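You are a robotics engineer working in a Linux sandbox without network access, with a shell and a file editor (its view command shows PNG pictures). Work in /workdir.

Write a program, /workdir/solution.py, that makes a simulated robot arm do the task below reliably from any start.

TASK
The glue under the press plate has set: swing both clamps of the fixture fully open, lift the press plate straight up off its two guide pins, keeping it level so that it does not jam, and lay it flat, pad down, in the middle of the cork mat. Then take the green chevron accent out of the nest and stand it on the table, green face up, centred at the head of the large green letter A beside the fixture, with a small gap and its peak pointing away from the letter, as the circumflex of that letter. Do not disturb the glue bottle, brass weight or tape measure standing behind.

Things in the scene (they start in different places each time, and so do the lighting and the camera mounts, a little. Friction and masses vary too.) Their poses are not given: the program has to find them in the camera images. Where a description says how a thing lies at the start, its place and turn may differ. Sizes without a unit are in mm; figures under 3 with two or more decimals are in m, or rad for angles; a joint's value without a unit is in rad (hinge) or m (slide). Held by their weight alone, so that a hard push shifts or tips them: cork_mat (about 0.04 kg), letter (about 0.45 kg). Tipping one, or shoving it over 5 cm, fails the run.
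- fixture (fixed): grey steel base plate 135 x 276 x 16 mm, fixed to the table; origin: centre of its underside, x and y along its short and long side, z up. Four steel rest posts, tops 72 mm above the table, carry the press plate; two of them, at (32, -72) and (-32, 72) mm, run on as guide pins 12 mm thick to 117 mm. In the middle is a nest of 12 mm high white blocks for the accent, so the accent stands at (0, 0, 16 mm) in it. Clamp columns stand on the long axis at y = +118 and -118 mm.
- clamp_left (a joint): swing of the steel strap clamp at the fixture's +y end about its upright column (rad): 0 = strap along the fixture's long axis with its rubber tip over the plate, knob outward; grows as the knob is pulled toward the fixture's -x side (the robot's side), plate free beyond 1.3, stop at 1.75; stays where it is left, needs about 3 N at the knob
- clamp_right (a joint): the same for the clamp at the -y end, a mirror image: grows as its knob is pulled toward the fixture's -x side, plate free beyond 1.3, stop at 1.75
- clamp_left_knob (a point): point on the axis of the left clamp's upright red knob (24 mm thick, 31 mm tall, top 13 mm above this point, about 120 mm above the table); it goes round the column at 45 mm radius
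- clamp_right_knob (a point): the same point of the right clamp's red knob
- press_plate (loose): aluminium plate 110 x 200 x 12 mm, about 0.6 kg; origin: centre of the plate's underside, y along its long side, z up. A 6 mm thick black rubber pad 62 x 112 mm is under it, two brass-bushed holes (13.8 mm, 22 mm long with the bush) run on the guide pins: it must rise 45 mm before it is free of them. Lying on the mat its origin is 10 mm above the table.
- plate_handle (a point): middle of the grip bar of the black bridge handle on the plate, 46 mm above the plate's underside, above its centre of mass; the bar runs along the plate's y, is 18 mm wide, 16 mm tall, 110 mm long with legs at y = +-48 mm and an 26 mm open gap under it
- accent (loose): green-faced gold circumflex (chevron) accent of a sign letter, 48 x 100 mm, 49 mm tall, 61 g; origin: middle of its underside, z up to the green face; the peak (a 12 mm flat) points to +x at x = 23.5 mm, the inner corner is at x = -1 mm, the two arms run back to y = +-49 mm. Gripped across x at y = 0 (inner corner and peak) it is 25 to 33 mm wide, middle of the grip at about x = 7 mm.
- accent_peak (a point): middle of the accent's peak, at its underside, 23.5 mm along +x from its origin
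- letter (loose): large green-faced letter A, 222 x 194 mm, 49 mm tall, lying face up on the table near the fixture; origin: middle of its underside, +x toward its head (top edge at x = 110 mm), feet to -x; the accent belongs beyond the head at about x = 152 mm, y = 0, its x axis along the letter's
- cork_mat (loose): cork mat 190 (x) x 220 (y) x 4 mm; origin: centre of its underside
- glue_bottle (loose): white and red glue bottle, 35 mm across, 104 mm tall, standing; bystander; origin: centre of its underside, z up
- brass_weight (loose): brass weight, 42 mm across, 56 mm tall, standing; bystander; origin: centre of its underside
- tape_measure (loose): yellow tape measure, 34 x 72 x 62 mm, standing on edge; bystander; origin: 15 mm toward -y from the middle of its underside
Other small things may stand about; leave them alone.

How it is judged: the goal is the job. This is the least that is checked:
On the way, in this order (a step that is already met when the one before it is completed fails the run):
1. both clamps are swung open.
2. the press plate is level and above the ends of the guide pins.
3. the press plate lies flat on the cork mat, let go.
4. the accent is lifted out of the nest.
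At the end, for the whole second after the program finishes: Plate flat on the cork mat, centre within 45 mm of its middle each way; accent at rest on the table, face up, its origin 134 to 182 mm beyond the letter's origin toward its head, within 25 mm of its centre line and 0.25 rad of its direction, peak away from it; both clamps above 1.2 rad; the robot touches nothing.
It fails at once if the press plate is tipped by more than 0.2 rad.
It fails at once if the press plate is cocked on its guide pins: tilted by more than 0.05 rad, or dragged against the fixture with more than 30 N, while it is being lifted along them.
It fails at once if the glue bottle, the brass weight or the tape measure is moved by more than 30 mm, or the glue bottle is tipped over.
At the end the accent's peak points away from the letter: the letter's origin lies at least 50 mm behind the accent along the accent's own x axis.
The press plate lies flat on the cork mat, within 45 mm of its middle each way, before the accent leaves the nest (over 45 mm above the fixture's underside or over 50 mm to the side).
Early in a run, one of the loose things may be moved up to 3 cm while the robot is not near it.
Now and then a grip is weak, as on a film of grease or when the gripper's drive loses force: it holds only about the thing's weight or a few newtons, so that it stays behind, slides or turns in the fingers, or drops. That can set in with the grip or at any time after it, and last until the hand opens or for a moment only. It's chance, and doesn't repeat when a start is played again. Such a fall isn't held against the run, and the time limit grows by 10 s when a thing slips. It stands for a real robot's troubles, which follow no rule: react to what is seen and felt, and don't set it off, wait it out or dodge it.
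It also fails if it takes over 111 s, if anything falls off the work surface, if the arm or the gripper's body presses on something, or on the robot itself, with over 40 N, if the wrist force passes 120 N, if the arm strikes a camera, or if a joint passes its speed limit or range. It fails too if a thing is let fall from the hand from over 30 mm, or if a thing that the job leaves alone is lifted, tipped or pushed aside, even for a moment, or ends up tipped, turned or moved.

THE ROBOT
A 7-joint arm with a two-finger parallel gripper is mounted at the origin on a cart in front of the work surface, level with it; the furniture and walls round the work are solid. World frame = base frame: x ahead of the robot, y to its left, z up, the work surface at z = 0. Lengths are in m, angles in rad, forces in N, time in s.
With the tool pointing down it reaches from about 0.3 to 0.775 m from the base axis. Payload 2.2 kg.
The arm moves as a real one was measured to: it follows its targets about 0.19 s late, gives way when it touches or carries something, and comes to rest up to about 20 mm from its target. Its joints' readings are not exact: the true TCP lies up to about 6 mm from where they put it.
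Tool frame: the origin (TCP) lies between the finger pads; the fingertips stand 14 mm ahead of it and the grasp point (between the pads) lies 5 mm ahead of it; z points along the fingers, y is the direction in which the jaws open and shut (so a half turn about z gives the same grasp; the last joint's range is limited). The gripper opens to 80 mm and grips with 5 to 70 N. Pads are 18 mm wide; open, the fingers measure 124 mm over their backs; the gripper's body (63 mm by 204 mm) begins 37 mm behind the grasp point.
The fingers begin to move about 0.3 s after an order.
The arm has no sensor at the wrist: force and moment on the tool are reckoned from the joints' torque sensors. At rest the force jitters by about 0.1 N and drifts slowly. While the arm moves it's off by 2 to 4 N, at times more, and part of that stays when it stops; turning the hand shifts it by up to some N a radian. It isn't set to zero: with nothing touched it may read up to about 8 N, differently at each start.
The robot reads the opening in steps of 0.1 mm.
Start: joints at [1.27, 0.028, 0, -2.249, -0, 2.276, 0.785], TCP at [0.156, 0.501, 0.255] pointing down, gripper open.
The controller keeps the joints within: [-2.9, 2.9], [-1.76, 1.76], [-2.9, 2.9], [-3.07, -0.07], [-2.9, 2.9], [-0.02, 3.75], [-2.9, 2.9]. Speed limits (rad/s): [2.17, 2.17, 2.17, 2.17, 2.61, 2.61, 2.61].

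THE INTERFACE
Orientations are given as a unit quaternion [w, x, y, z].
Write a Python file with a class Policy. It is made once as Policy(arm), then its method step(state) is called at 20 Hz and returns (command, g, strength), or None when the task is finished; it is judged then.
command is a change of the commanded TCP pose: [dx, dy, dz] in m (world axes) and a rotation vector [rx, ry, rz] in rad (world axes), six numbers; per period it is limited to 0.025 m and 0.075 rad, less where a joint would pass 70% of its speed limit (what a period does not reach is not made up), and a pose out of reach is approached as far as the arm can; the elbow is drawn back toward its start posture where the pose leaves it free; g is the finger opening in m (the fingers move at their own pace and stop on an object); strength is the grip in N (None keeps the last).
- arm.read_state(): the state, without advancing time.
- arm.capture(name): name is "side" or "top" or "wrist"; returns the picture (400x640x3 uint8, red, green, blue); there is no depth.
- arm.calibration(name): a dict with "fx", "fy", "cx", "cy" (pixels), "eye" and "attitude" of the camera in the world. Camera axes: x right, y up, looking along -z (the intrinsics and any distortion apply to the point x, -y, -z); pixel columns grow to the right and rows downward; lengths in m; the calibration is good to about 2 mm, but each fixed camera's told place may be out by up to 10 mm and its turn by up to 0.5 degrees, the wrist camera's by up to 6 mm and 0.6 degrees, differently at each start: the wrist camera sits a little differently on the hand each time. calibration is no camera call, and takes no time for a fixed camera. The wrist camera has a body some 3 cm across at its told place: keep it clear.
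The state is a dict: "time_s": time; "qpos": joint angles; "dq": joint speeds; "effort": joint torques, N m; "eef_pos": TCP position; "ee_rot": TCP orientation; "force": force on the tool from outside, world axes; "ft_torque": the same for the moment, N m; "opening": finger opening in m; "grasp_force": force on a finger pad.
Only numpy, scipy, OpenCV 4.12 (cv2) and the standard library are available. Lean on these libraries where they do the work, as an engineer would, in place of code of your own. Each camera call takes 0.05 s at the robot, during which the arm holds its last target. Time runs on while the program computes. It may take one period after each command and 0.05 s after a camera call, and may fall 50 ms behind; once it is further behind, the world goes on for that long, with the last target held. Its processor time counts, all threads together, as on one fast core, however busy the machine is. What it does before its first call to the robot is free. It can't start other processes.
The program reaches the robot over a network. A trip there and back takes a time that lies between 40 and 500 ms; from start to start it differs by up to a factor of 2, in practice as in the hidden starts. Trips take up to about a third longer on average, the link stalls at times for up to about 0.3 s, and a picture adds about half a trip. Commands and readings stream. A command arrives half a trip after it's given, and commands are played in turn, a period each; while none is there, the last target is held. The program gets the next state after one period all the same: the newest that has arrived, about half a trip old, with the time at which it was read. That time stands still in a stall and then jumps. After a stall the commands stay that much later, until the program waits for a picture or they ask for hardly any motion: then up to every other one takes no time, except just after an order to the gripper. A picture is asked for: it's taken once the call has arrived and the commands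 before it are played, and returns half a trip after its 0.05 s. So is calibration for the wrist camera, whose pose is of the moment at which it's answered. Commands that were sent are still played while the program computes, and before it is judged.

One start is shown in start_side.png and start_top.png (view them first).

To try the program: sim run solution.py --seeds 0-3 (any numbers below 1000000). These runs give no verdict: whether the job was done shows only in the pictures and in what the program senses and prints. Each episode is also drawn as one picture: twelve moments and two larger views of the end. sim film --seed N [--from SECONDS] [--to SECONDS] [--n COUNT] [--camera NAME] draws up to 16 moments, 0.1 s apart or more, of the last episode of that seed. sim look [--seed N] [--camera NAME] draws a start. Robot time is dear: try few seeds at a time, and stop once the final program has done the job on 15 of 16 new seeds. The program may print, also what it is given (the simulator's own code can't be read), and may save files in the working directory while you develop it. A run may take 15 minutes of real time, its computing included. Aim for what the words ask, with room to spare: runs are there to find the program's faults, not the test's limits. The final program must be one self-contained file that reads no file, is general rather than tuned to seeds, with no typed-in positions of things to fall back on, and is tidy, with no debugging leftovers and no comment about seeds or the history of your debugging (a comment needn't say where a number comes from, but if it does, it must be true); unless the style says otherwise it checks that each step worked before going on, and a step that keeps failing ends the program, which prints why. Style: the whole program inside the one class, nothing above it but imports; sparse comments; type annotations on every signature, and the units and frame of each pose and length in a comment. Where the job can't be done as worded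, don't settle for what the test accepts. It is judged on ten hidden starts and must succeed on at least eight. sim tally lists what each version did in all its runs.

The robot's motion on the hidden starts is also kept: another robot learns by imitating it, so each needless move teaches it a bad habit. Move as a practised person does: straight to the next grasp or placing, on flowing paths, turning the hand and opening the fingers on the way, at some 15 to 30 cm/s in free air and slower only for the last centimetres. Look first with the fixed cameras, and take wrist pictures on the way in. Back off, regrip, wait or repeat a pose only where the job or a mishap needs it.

View /workdir/start_side.png

View /workdir/start_top.png

```bash
cd /workdir; ls -la; sim --help; sim run --help; sim look --help; sim film --help; nproc; python3 -V
```

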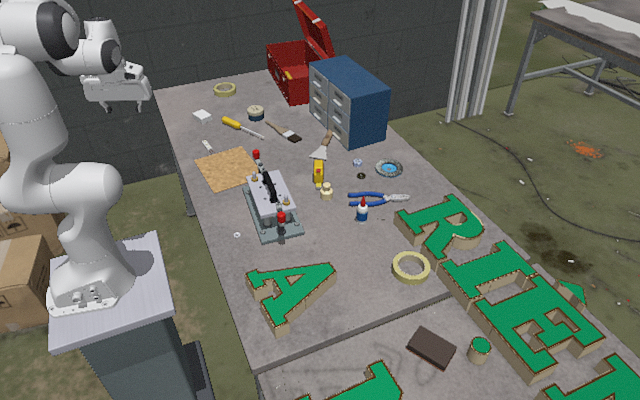

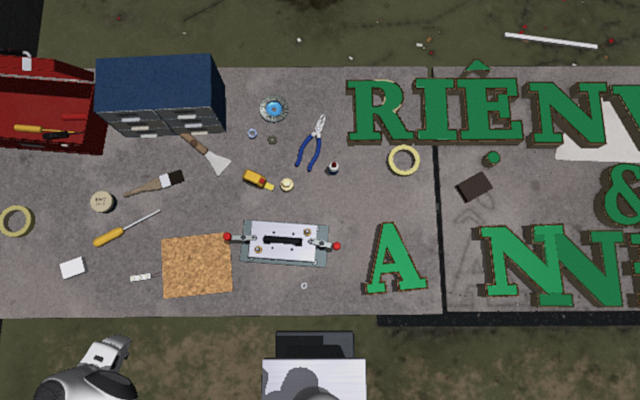

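```text
total 864
drwxr-xr-x  3 agent agent   4096 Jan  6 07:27 .
drwxr-xr-x 23 root  root    4096 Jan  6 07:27 ..
drwxr-xr-x  2 agent agent   4096 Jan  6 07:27 pics
-rw-r--r--  1 agent agent 466710 Jan  1  1970 start_side.png
-rw-r--r--  1 agent agent 405490 Jan  1  1970 start_top.png
usage: sim [-h] {run,look,film,tally} ...

positional arguments:
  {run,look,film,tally}

options:
  -h, --help            show this help message and exit
usage: sim run [-h] [--seeds SEEDS] [--film] program

positional arguments:
  program

options:
  -h, --help     show this help message and exit
  --seeds SEEDS
  --film
usage: sim look [-h] [--seed SEED] [--camera CAMERA]

options:
  -h, --help       show this help message and exit
  --seed SEED
  --camera CAMERA
usage: sim film [-h] [--seed SEED] [--from START] [--to STOP] [--n N]
                [--camera CAMERA]

options:
  -h, --help       show this help message and exit
  --seed SEED
  --from START
  --to STOP
  --n N
  --camera CAMERA
4
Python 3.13.15
```

```bash
cd /workdir; for s in 0 1 2 3 4 5; do sim look --seed $s --camera top; done; sim look --seed 0 --camera wrist; sim look --seed 0; ls pics; sim tally; python3 -c "import cv2,scipy,numpy;print(cv2.__version__,scipy.__version__,numpy.__version__)"; pip list 2>/dev/null
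```

```text
picture: /workdir/pics/look_1.png
picture: /workdir/pics/look_2.png
picture: /workdir/pics/look_3.png
picture: /workdir/pics/look_4.png
picture: /workdir/pics/look_5.png
picture: /workdir/pics/look_6.png
picture: /workdir/pics/look_7.png
picture: /workdir/pics/look_8.png
look_1.png
look_2.png
look_3.png
look_4.png
look_5.png
look_6.png
look_7.png
look_8.png
no runs yet
4.12.0 1.16.1 2.3.5
```

```bash
cd /workdir; python3 -c "
import cv2,numpy as np
im=[cv2.imread(f'pics/look_{i}.png') for i in range(1,9)]
print([i.shape for i in im])
cv2.imwrite('m.png',np.vstack([np.hstack(im[i:i+2]) for i in (0,2,4,6)]))"
```

View /workdir/m.png

```text
[(400, 640, 3), (400, 640, 3), (400, 640, 3), (400, 640, 3), (400, 640, 3), (400, 640, 3), (400, 640, 3), (400, 640, 3)]
```

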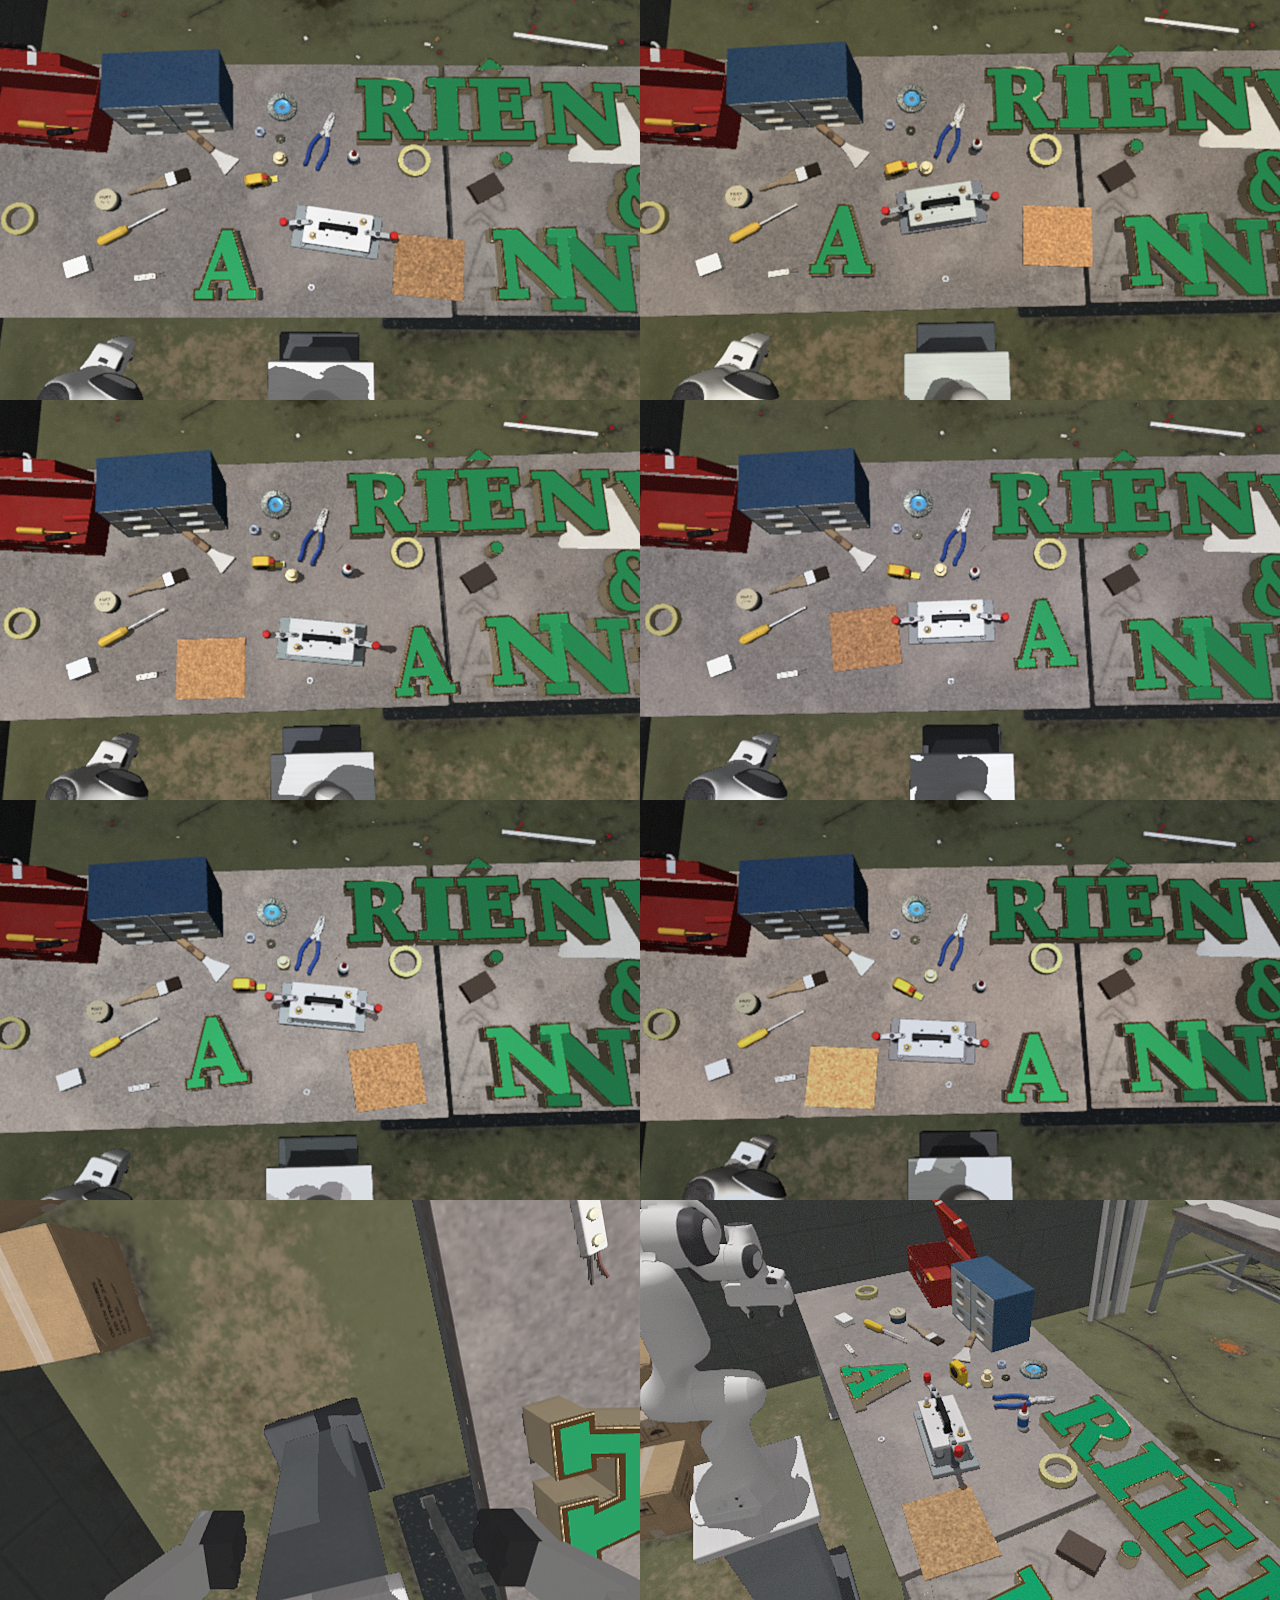

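```bash
cd /workdir; mkdir -p d; cat > probe0.py <<'E'
import numpy as np, cv2, pickle,time
class Policy:
    def __init__(s, arm):
        s.arm=arm
        print(arm.read_state())
        o={}
        for n in ('top','side','wrist'):
            im=arm.capture(n); c=arm.calibration(n); print(n,c, arm.read_state()['time_s']); o[n]=(im,c)
        o['st']=arm.read_state()
        pickle.dump(o,open('/workdir/d/p0_%d.pkl'%int(time.time()*1000%1e8),'wb'))
    def step(s,st):
        print(st); return None
E
sim run probe0.py --seeds 0; ls d; sim tally
```

```text
seed 0: ran (2.41 s)
  peaks (forces smoothed over 0.04 s; joint_speed as a share of its limit): {'wrist_N': 0.04, 'joint_speed': 0.0}
  printed:
    {'time_s': 0.0, 'qpos': array([ 1.26989176e+00,  3.46175461e-02,  1.15721151e-04, -2.24818296e+00,
           -2.63459848e-07,  2.27622959e+00,  7.85415448e-01]), 'dq': array([-0.00313957, -0.00109795, -0.00255051, -0.00030526,  0.00147534,
            0.00447268,  0.00054049]), 'effort': array([  0.80395719, -31.93355956,   0.93400439,  21.79364155,
             0.70887393,   2.05928399,  -0.14444451]), 'eef_pos': array([0.15543826, 0.50109008, 0.25135115]), 'ee_rot': array([ 0.00194736,  0.80507057,  0.59316995, -0.00264613]), 'force': array([ 2.14219163,  2.36567553, -3.85076939]), 'ft_torque': array([ 0.29666193, -0.53482888, -0.16454395]), 'grasp_force': 0.0, 'opening': 0.080454}
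    top {'fx': 435.5070871458725, 'fy': 435.5070871458725, 'cx': 316.8930952720136, 'cy': 202.0511732416145, 'eye': array([0.38028177, 0.01667965, 1.38866587]), 'attitude': array([-0.70389059, -0.06637845,  0.06784625,  0.70393808])} 0.225
    side {'fx': 441.518362455713, 'fy': 441.518362455713, 'cx': 318.8026170704685, 'cy': 201.87518846782524, 'eye': array([ 0.21887006, -0.92036162,  0.95349162]), 'attitude': array([ 0.88886184,  0.40754986, -0.0769817 , -0.19468325])} 0.5417
    wrist {'fx': 322.0990273443005, 'fy': 322.0990273443005, 'cx': 311.279331177149, 'cy': 201.9197904685433, 'eye': array([0.16449944, 0.5767621 , 0.33007701]), 'attitude': array([ 0.97241666, -0.17867488,  0.02697042, -0.14749146])} 1.025
    {'time_s': 1.025, 'qpos': array([ 1.26988644e+00,  3.46164947e-02,  1.08771768e-04, -2.24819536e+00,
           -9.96113054e-06,  2.27625365e+00,  7.85400141e-01]), 'dq': array([ 0.00046207, -0.00095369,  0.00202936, -0.00078616,  0.00165405,
           -0.00390224, -0.00079771]), 'effort': array([  0.9078572 , -32.01626466,   0.94314132,  21.79177297,
             0.67078479,   2.09984126,  -0.17469645]), 'eef_pos': array([0.1554454 , 0.50108803, 0.25134844]), 'ee_rot': array([ 0.00194661,  0.80506781,  0.59317372, -0.00263878]), 'force': array([ 2.47060957,  2.37877456, -4.07688225]), 'ft_torque': array([ 0.28134915, -0.53395493, -0.15678705]), 'grasp_force': 0.0, 'opening': 0.080454}
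1 run
p0_20792839.pkl
version 1, probe0.py: 1 runs, on seeds 0; peak wrist force 0 N, highest fall 0 mm, largest shift of a thing to be left alone 0 mm
The program as it stands hasn't run.
```

```bash
cd /workdir; cat > t.py <<'E'
import pickle,glob,numpy as np,cv2
from scipy.spatial.transform import Rotation as R
o=pickle.load(open(glob.glob('d/p0*')[0],'rb'))
q=lambda a:R.from_quat(a,scalar_first=True).as_matrix()
Rt=q(o['st']['ee_rot']);c=o['wrist'][1]
np.set_printoptions(precision=4,suppress=True)
print(Rt);print(Rt.T@(c['eye']-o['st']['eef_pos']));print(Rt.T@q(c['attitude']))
im=o['top'][0][:,:,::-1];s=o['side'][0][:,:,::-1]
cv2.imwrite('m.png',np.vstack([cv2.resize(im[140:320,170:490],None,fx=4,fy=4,interpolation=cv2.INTER_CUBIC),cv2.resize(s[130:350,150:470],None,fx=4,fy=4,interpolation=cv2.INTER_CUBIC)]))
E
python3 t.py
```

View /workdir/m.png

```text
[[ 0.2963  0.9551 -0.0019]
 [ 0.9551 -0.2963 -0.0063]
 [-0.0066  0.     -1.    ]]
[ 0.0744 -0.0138 -0.0792]
[[-0.0002  0.937   0.3493]
 [ 1.      0.0003 -0.0002]
 [-0.0002  0.3493 -0.937 ]]
```

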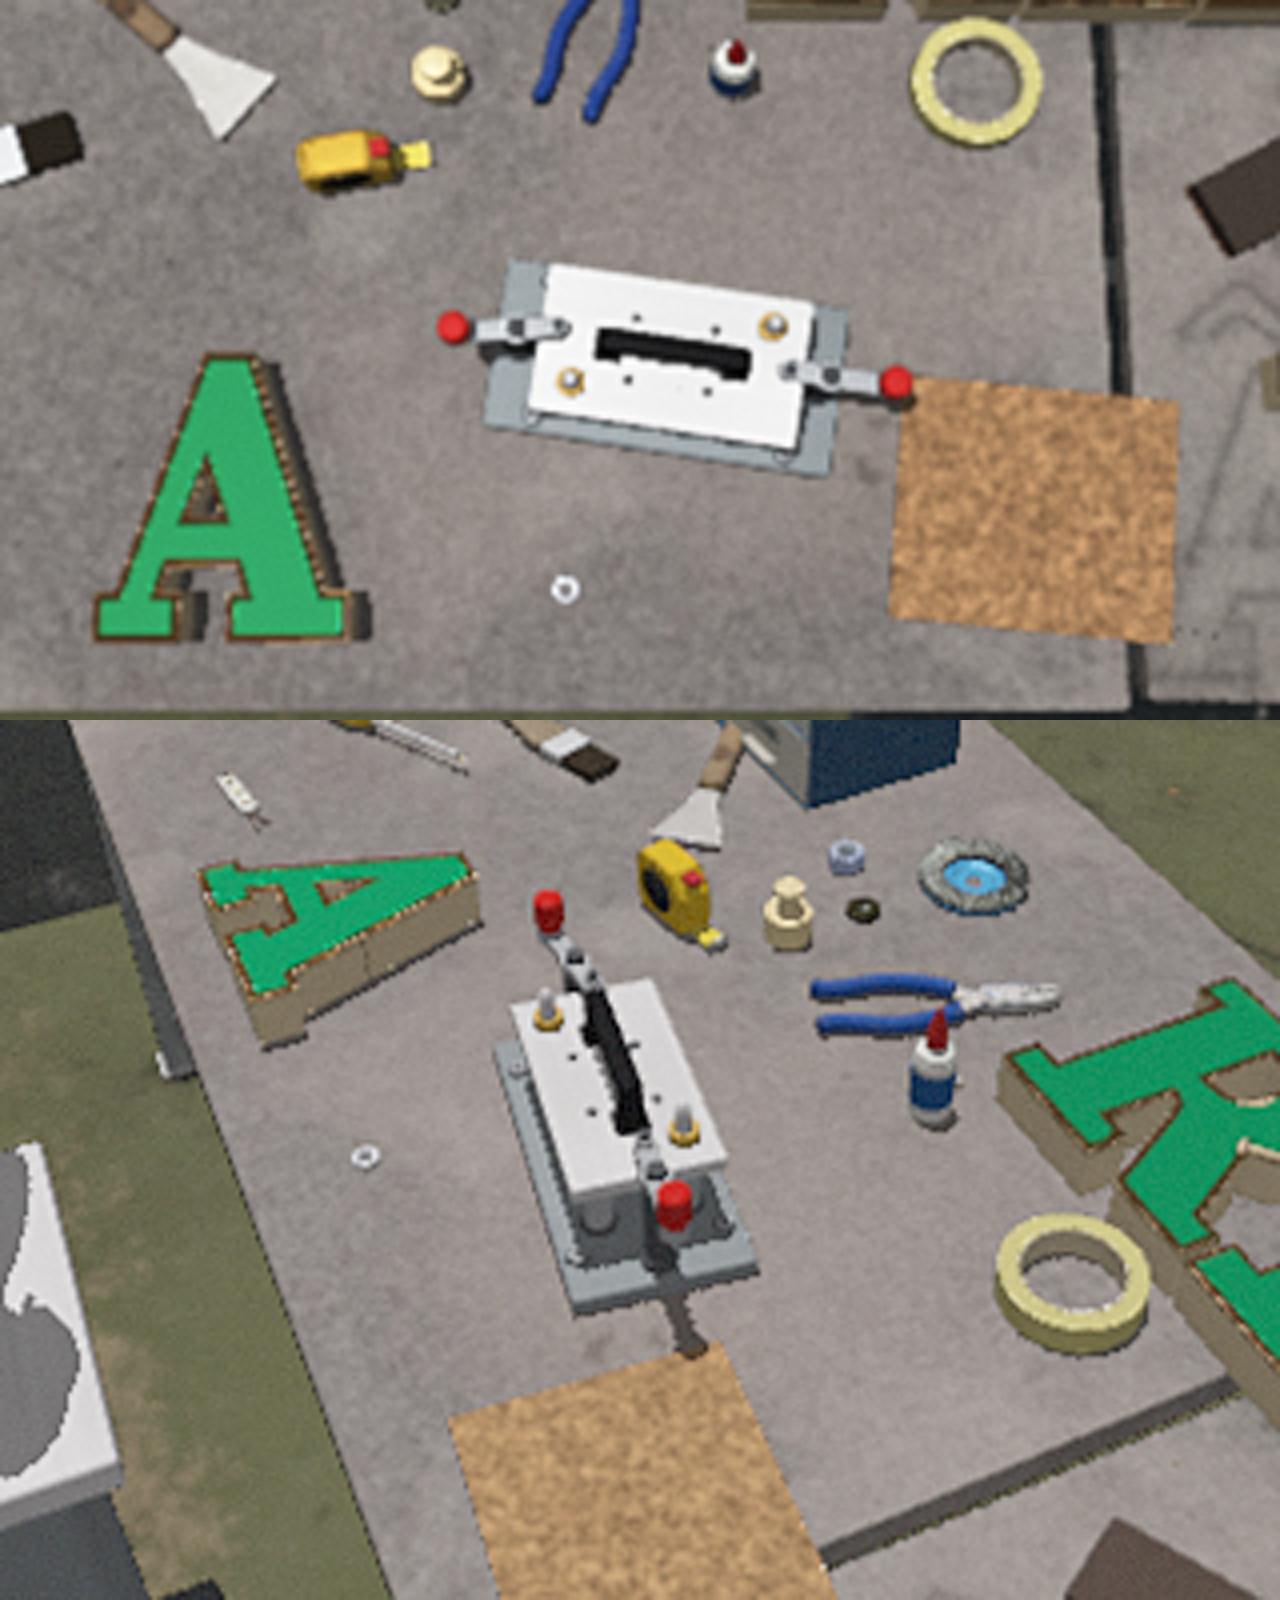

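```bash
cd /workdir; cat > probe1.py <<'E'
import numpy as np, cv2, pickle,time
from scipy.spatial.transform import Rotation as R
Q=lambda a:R.from_quat(a,scalar_first=True)
def down(y): return R.from_euler('z',y)*R.from_euler('x',np.pi)
def back(c,uv,z):
    d=Q(c['attitude']).apply([(uv[0]-c['cx'])/c['fx'],-(uv[1]-c['cy'])/c['fy'],-1]); return c['eye']+d*(z-c['eye'][2])/d[2]
class Policy:
    def __init__(s, arm):
        s.arm=arm; s.log=[]; s.pics=[]; s.g=0.08; s.f=20
        s.st=arm.read_state(); s.p=s.st['eef_pos'].copy(); s.r=Q(s.st['ee_rot']); s.gen=s.run()
    def snap(s,n):
        a=s.arm.read_state(); im=s.arm.capture(n); b=s.arm.read_state(); c=s.arm.calibration(n); d=s.arm.read_state()
        s.pics.append((n,im,c,a,b,d)); return im,c
    def move(s,p,y,T,hold=0):
        p0=s.p.copy(); r0=s.r; rv=(down(y)*r0.inv()).as_rotvec(); n=int(T*20)
        for i in range(1,n+1+hold):
            t=min(i/n,1); u=t**3*(10-15*t+6*t*t)
            pn=p0+(np.array(p)-p0)*u; rn=R.from_rotvec(rv*u)*r0
            c=np.r_[pn-s.p,(rn*s.r.inv()).as_rotvec()]; s.p=pn; s.r=rn
            yield c
    def run(s):
        im,c=s.snap('top'); s.snap('side'); s.snap('wrist')
        f=im.astype(float); m=((f[...,0]>2.2*f[...,1])&(f[...,0]>2.2*f[...,2])&(f[...,0]>120)).astype(np.uint8)
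        n,l,st,ce=cv2.connectedComponentsWithStats(m)
        P=[back(c,ce[i],.125) for i in range(1,n) if 25<st[i,4]<100]
        P=[p for p in P if abs(p[1])<.4 and .3<p[0]<.7]; print(P)
        a,b=min(((a,b) for a in P for b in P if a[1]>b[1]),key=lambda t:abs(np.linalg.norm(t[0]-t[1])-.326))
        o=(a+b)/2; d=a-b; y=np.arctan2(d[1],d[0]); print(o,y,np.linalg.norm(d))
        for p,yy,T in [((*a[:2],.25),y,2.5),((*a[:2],.19),y,1),((*a[:2],.19),y+1.4,2),((*b[:2],.19),y+1.3,2),((*b[:2],.19),y,2),((*o[:2],.2),y,1.5),((*o[:2],.3),y,1),((o[0],.3,.25),y,2),((o[0],-.3,.25),y,3)]:
            yield from s.move(p,yy,T,20); s.snap('wrist')
        s.snap('top')
        s.g=.03
        yield from s.move(s.p+[0,0,.005],y,.5,20); s.snap('wrist')
        for dd in ([.005,0,0],[.005,0,0],[-.005,0,0],[-.005,0,0],[0,.005,0],[0,.005,0]):
            yield from s.move(s.p+dd,y,.2,10)
    def step(s,st):
        s.st=st
        try: c=next(s.gen)
        except StopIteration:
            pickle.dump((s.log,s.pics),open('/workdir/d/p1_%d.pkl'%int(time.time()),'wb')); return None
        s.log.append((st,s.p.copy(),s.r.as_quat(),s.g))
        return c,s.g,s.f
E
sim run probe1.py --seeds 1-2; ls d
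```

```text
seed 1: ran (38.74 s)
  peaks (forces smoothed over 0.04 s; joint_speed as a share of its limit): {'wrist_N': 0.99, 'joint_speed': 0.47}
  printed:
    [array([ 0.60434725, -0.10949806,  0.125     ]), array([0.56586719, 0.21282859, 0.125     ])]
    [0.58510722 0.05166526 0.125     ] 1.6896161759152784 0.3246154433027327
seed 2: ran (39.52 s)
  peaks (forces smoothed over 0.04 s; joint_speed as a share of its limit): {'wrist_N': 1.49, 'joint_speed': 0.49}
  printed:
    [array([0.51855996, 0.15756747, 0.125     ]), array([ 0.47475606, -0.16641899,  0.125     ])]
    [ 0.49665801 -0.00442576  0.125     ] 1.4364083769372555 0.32693426048741336
seed 1 drawn, picture: /workdir/pics/film_3_1.png
seed 2 drawn, picture: /workdir/pics/film_3_2.png
2 run
p0_20792839.pkl
p1_1799220982.pkl
p1_1799220985.pkl
```

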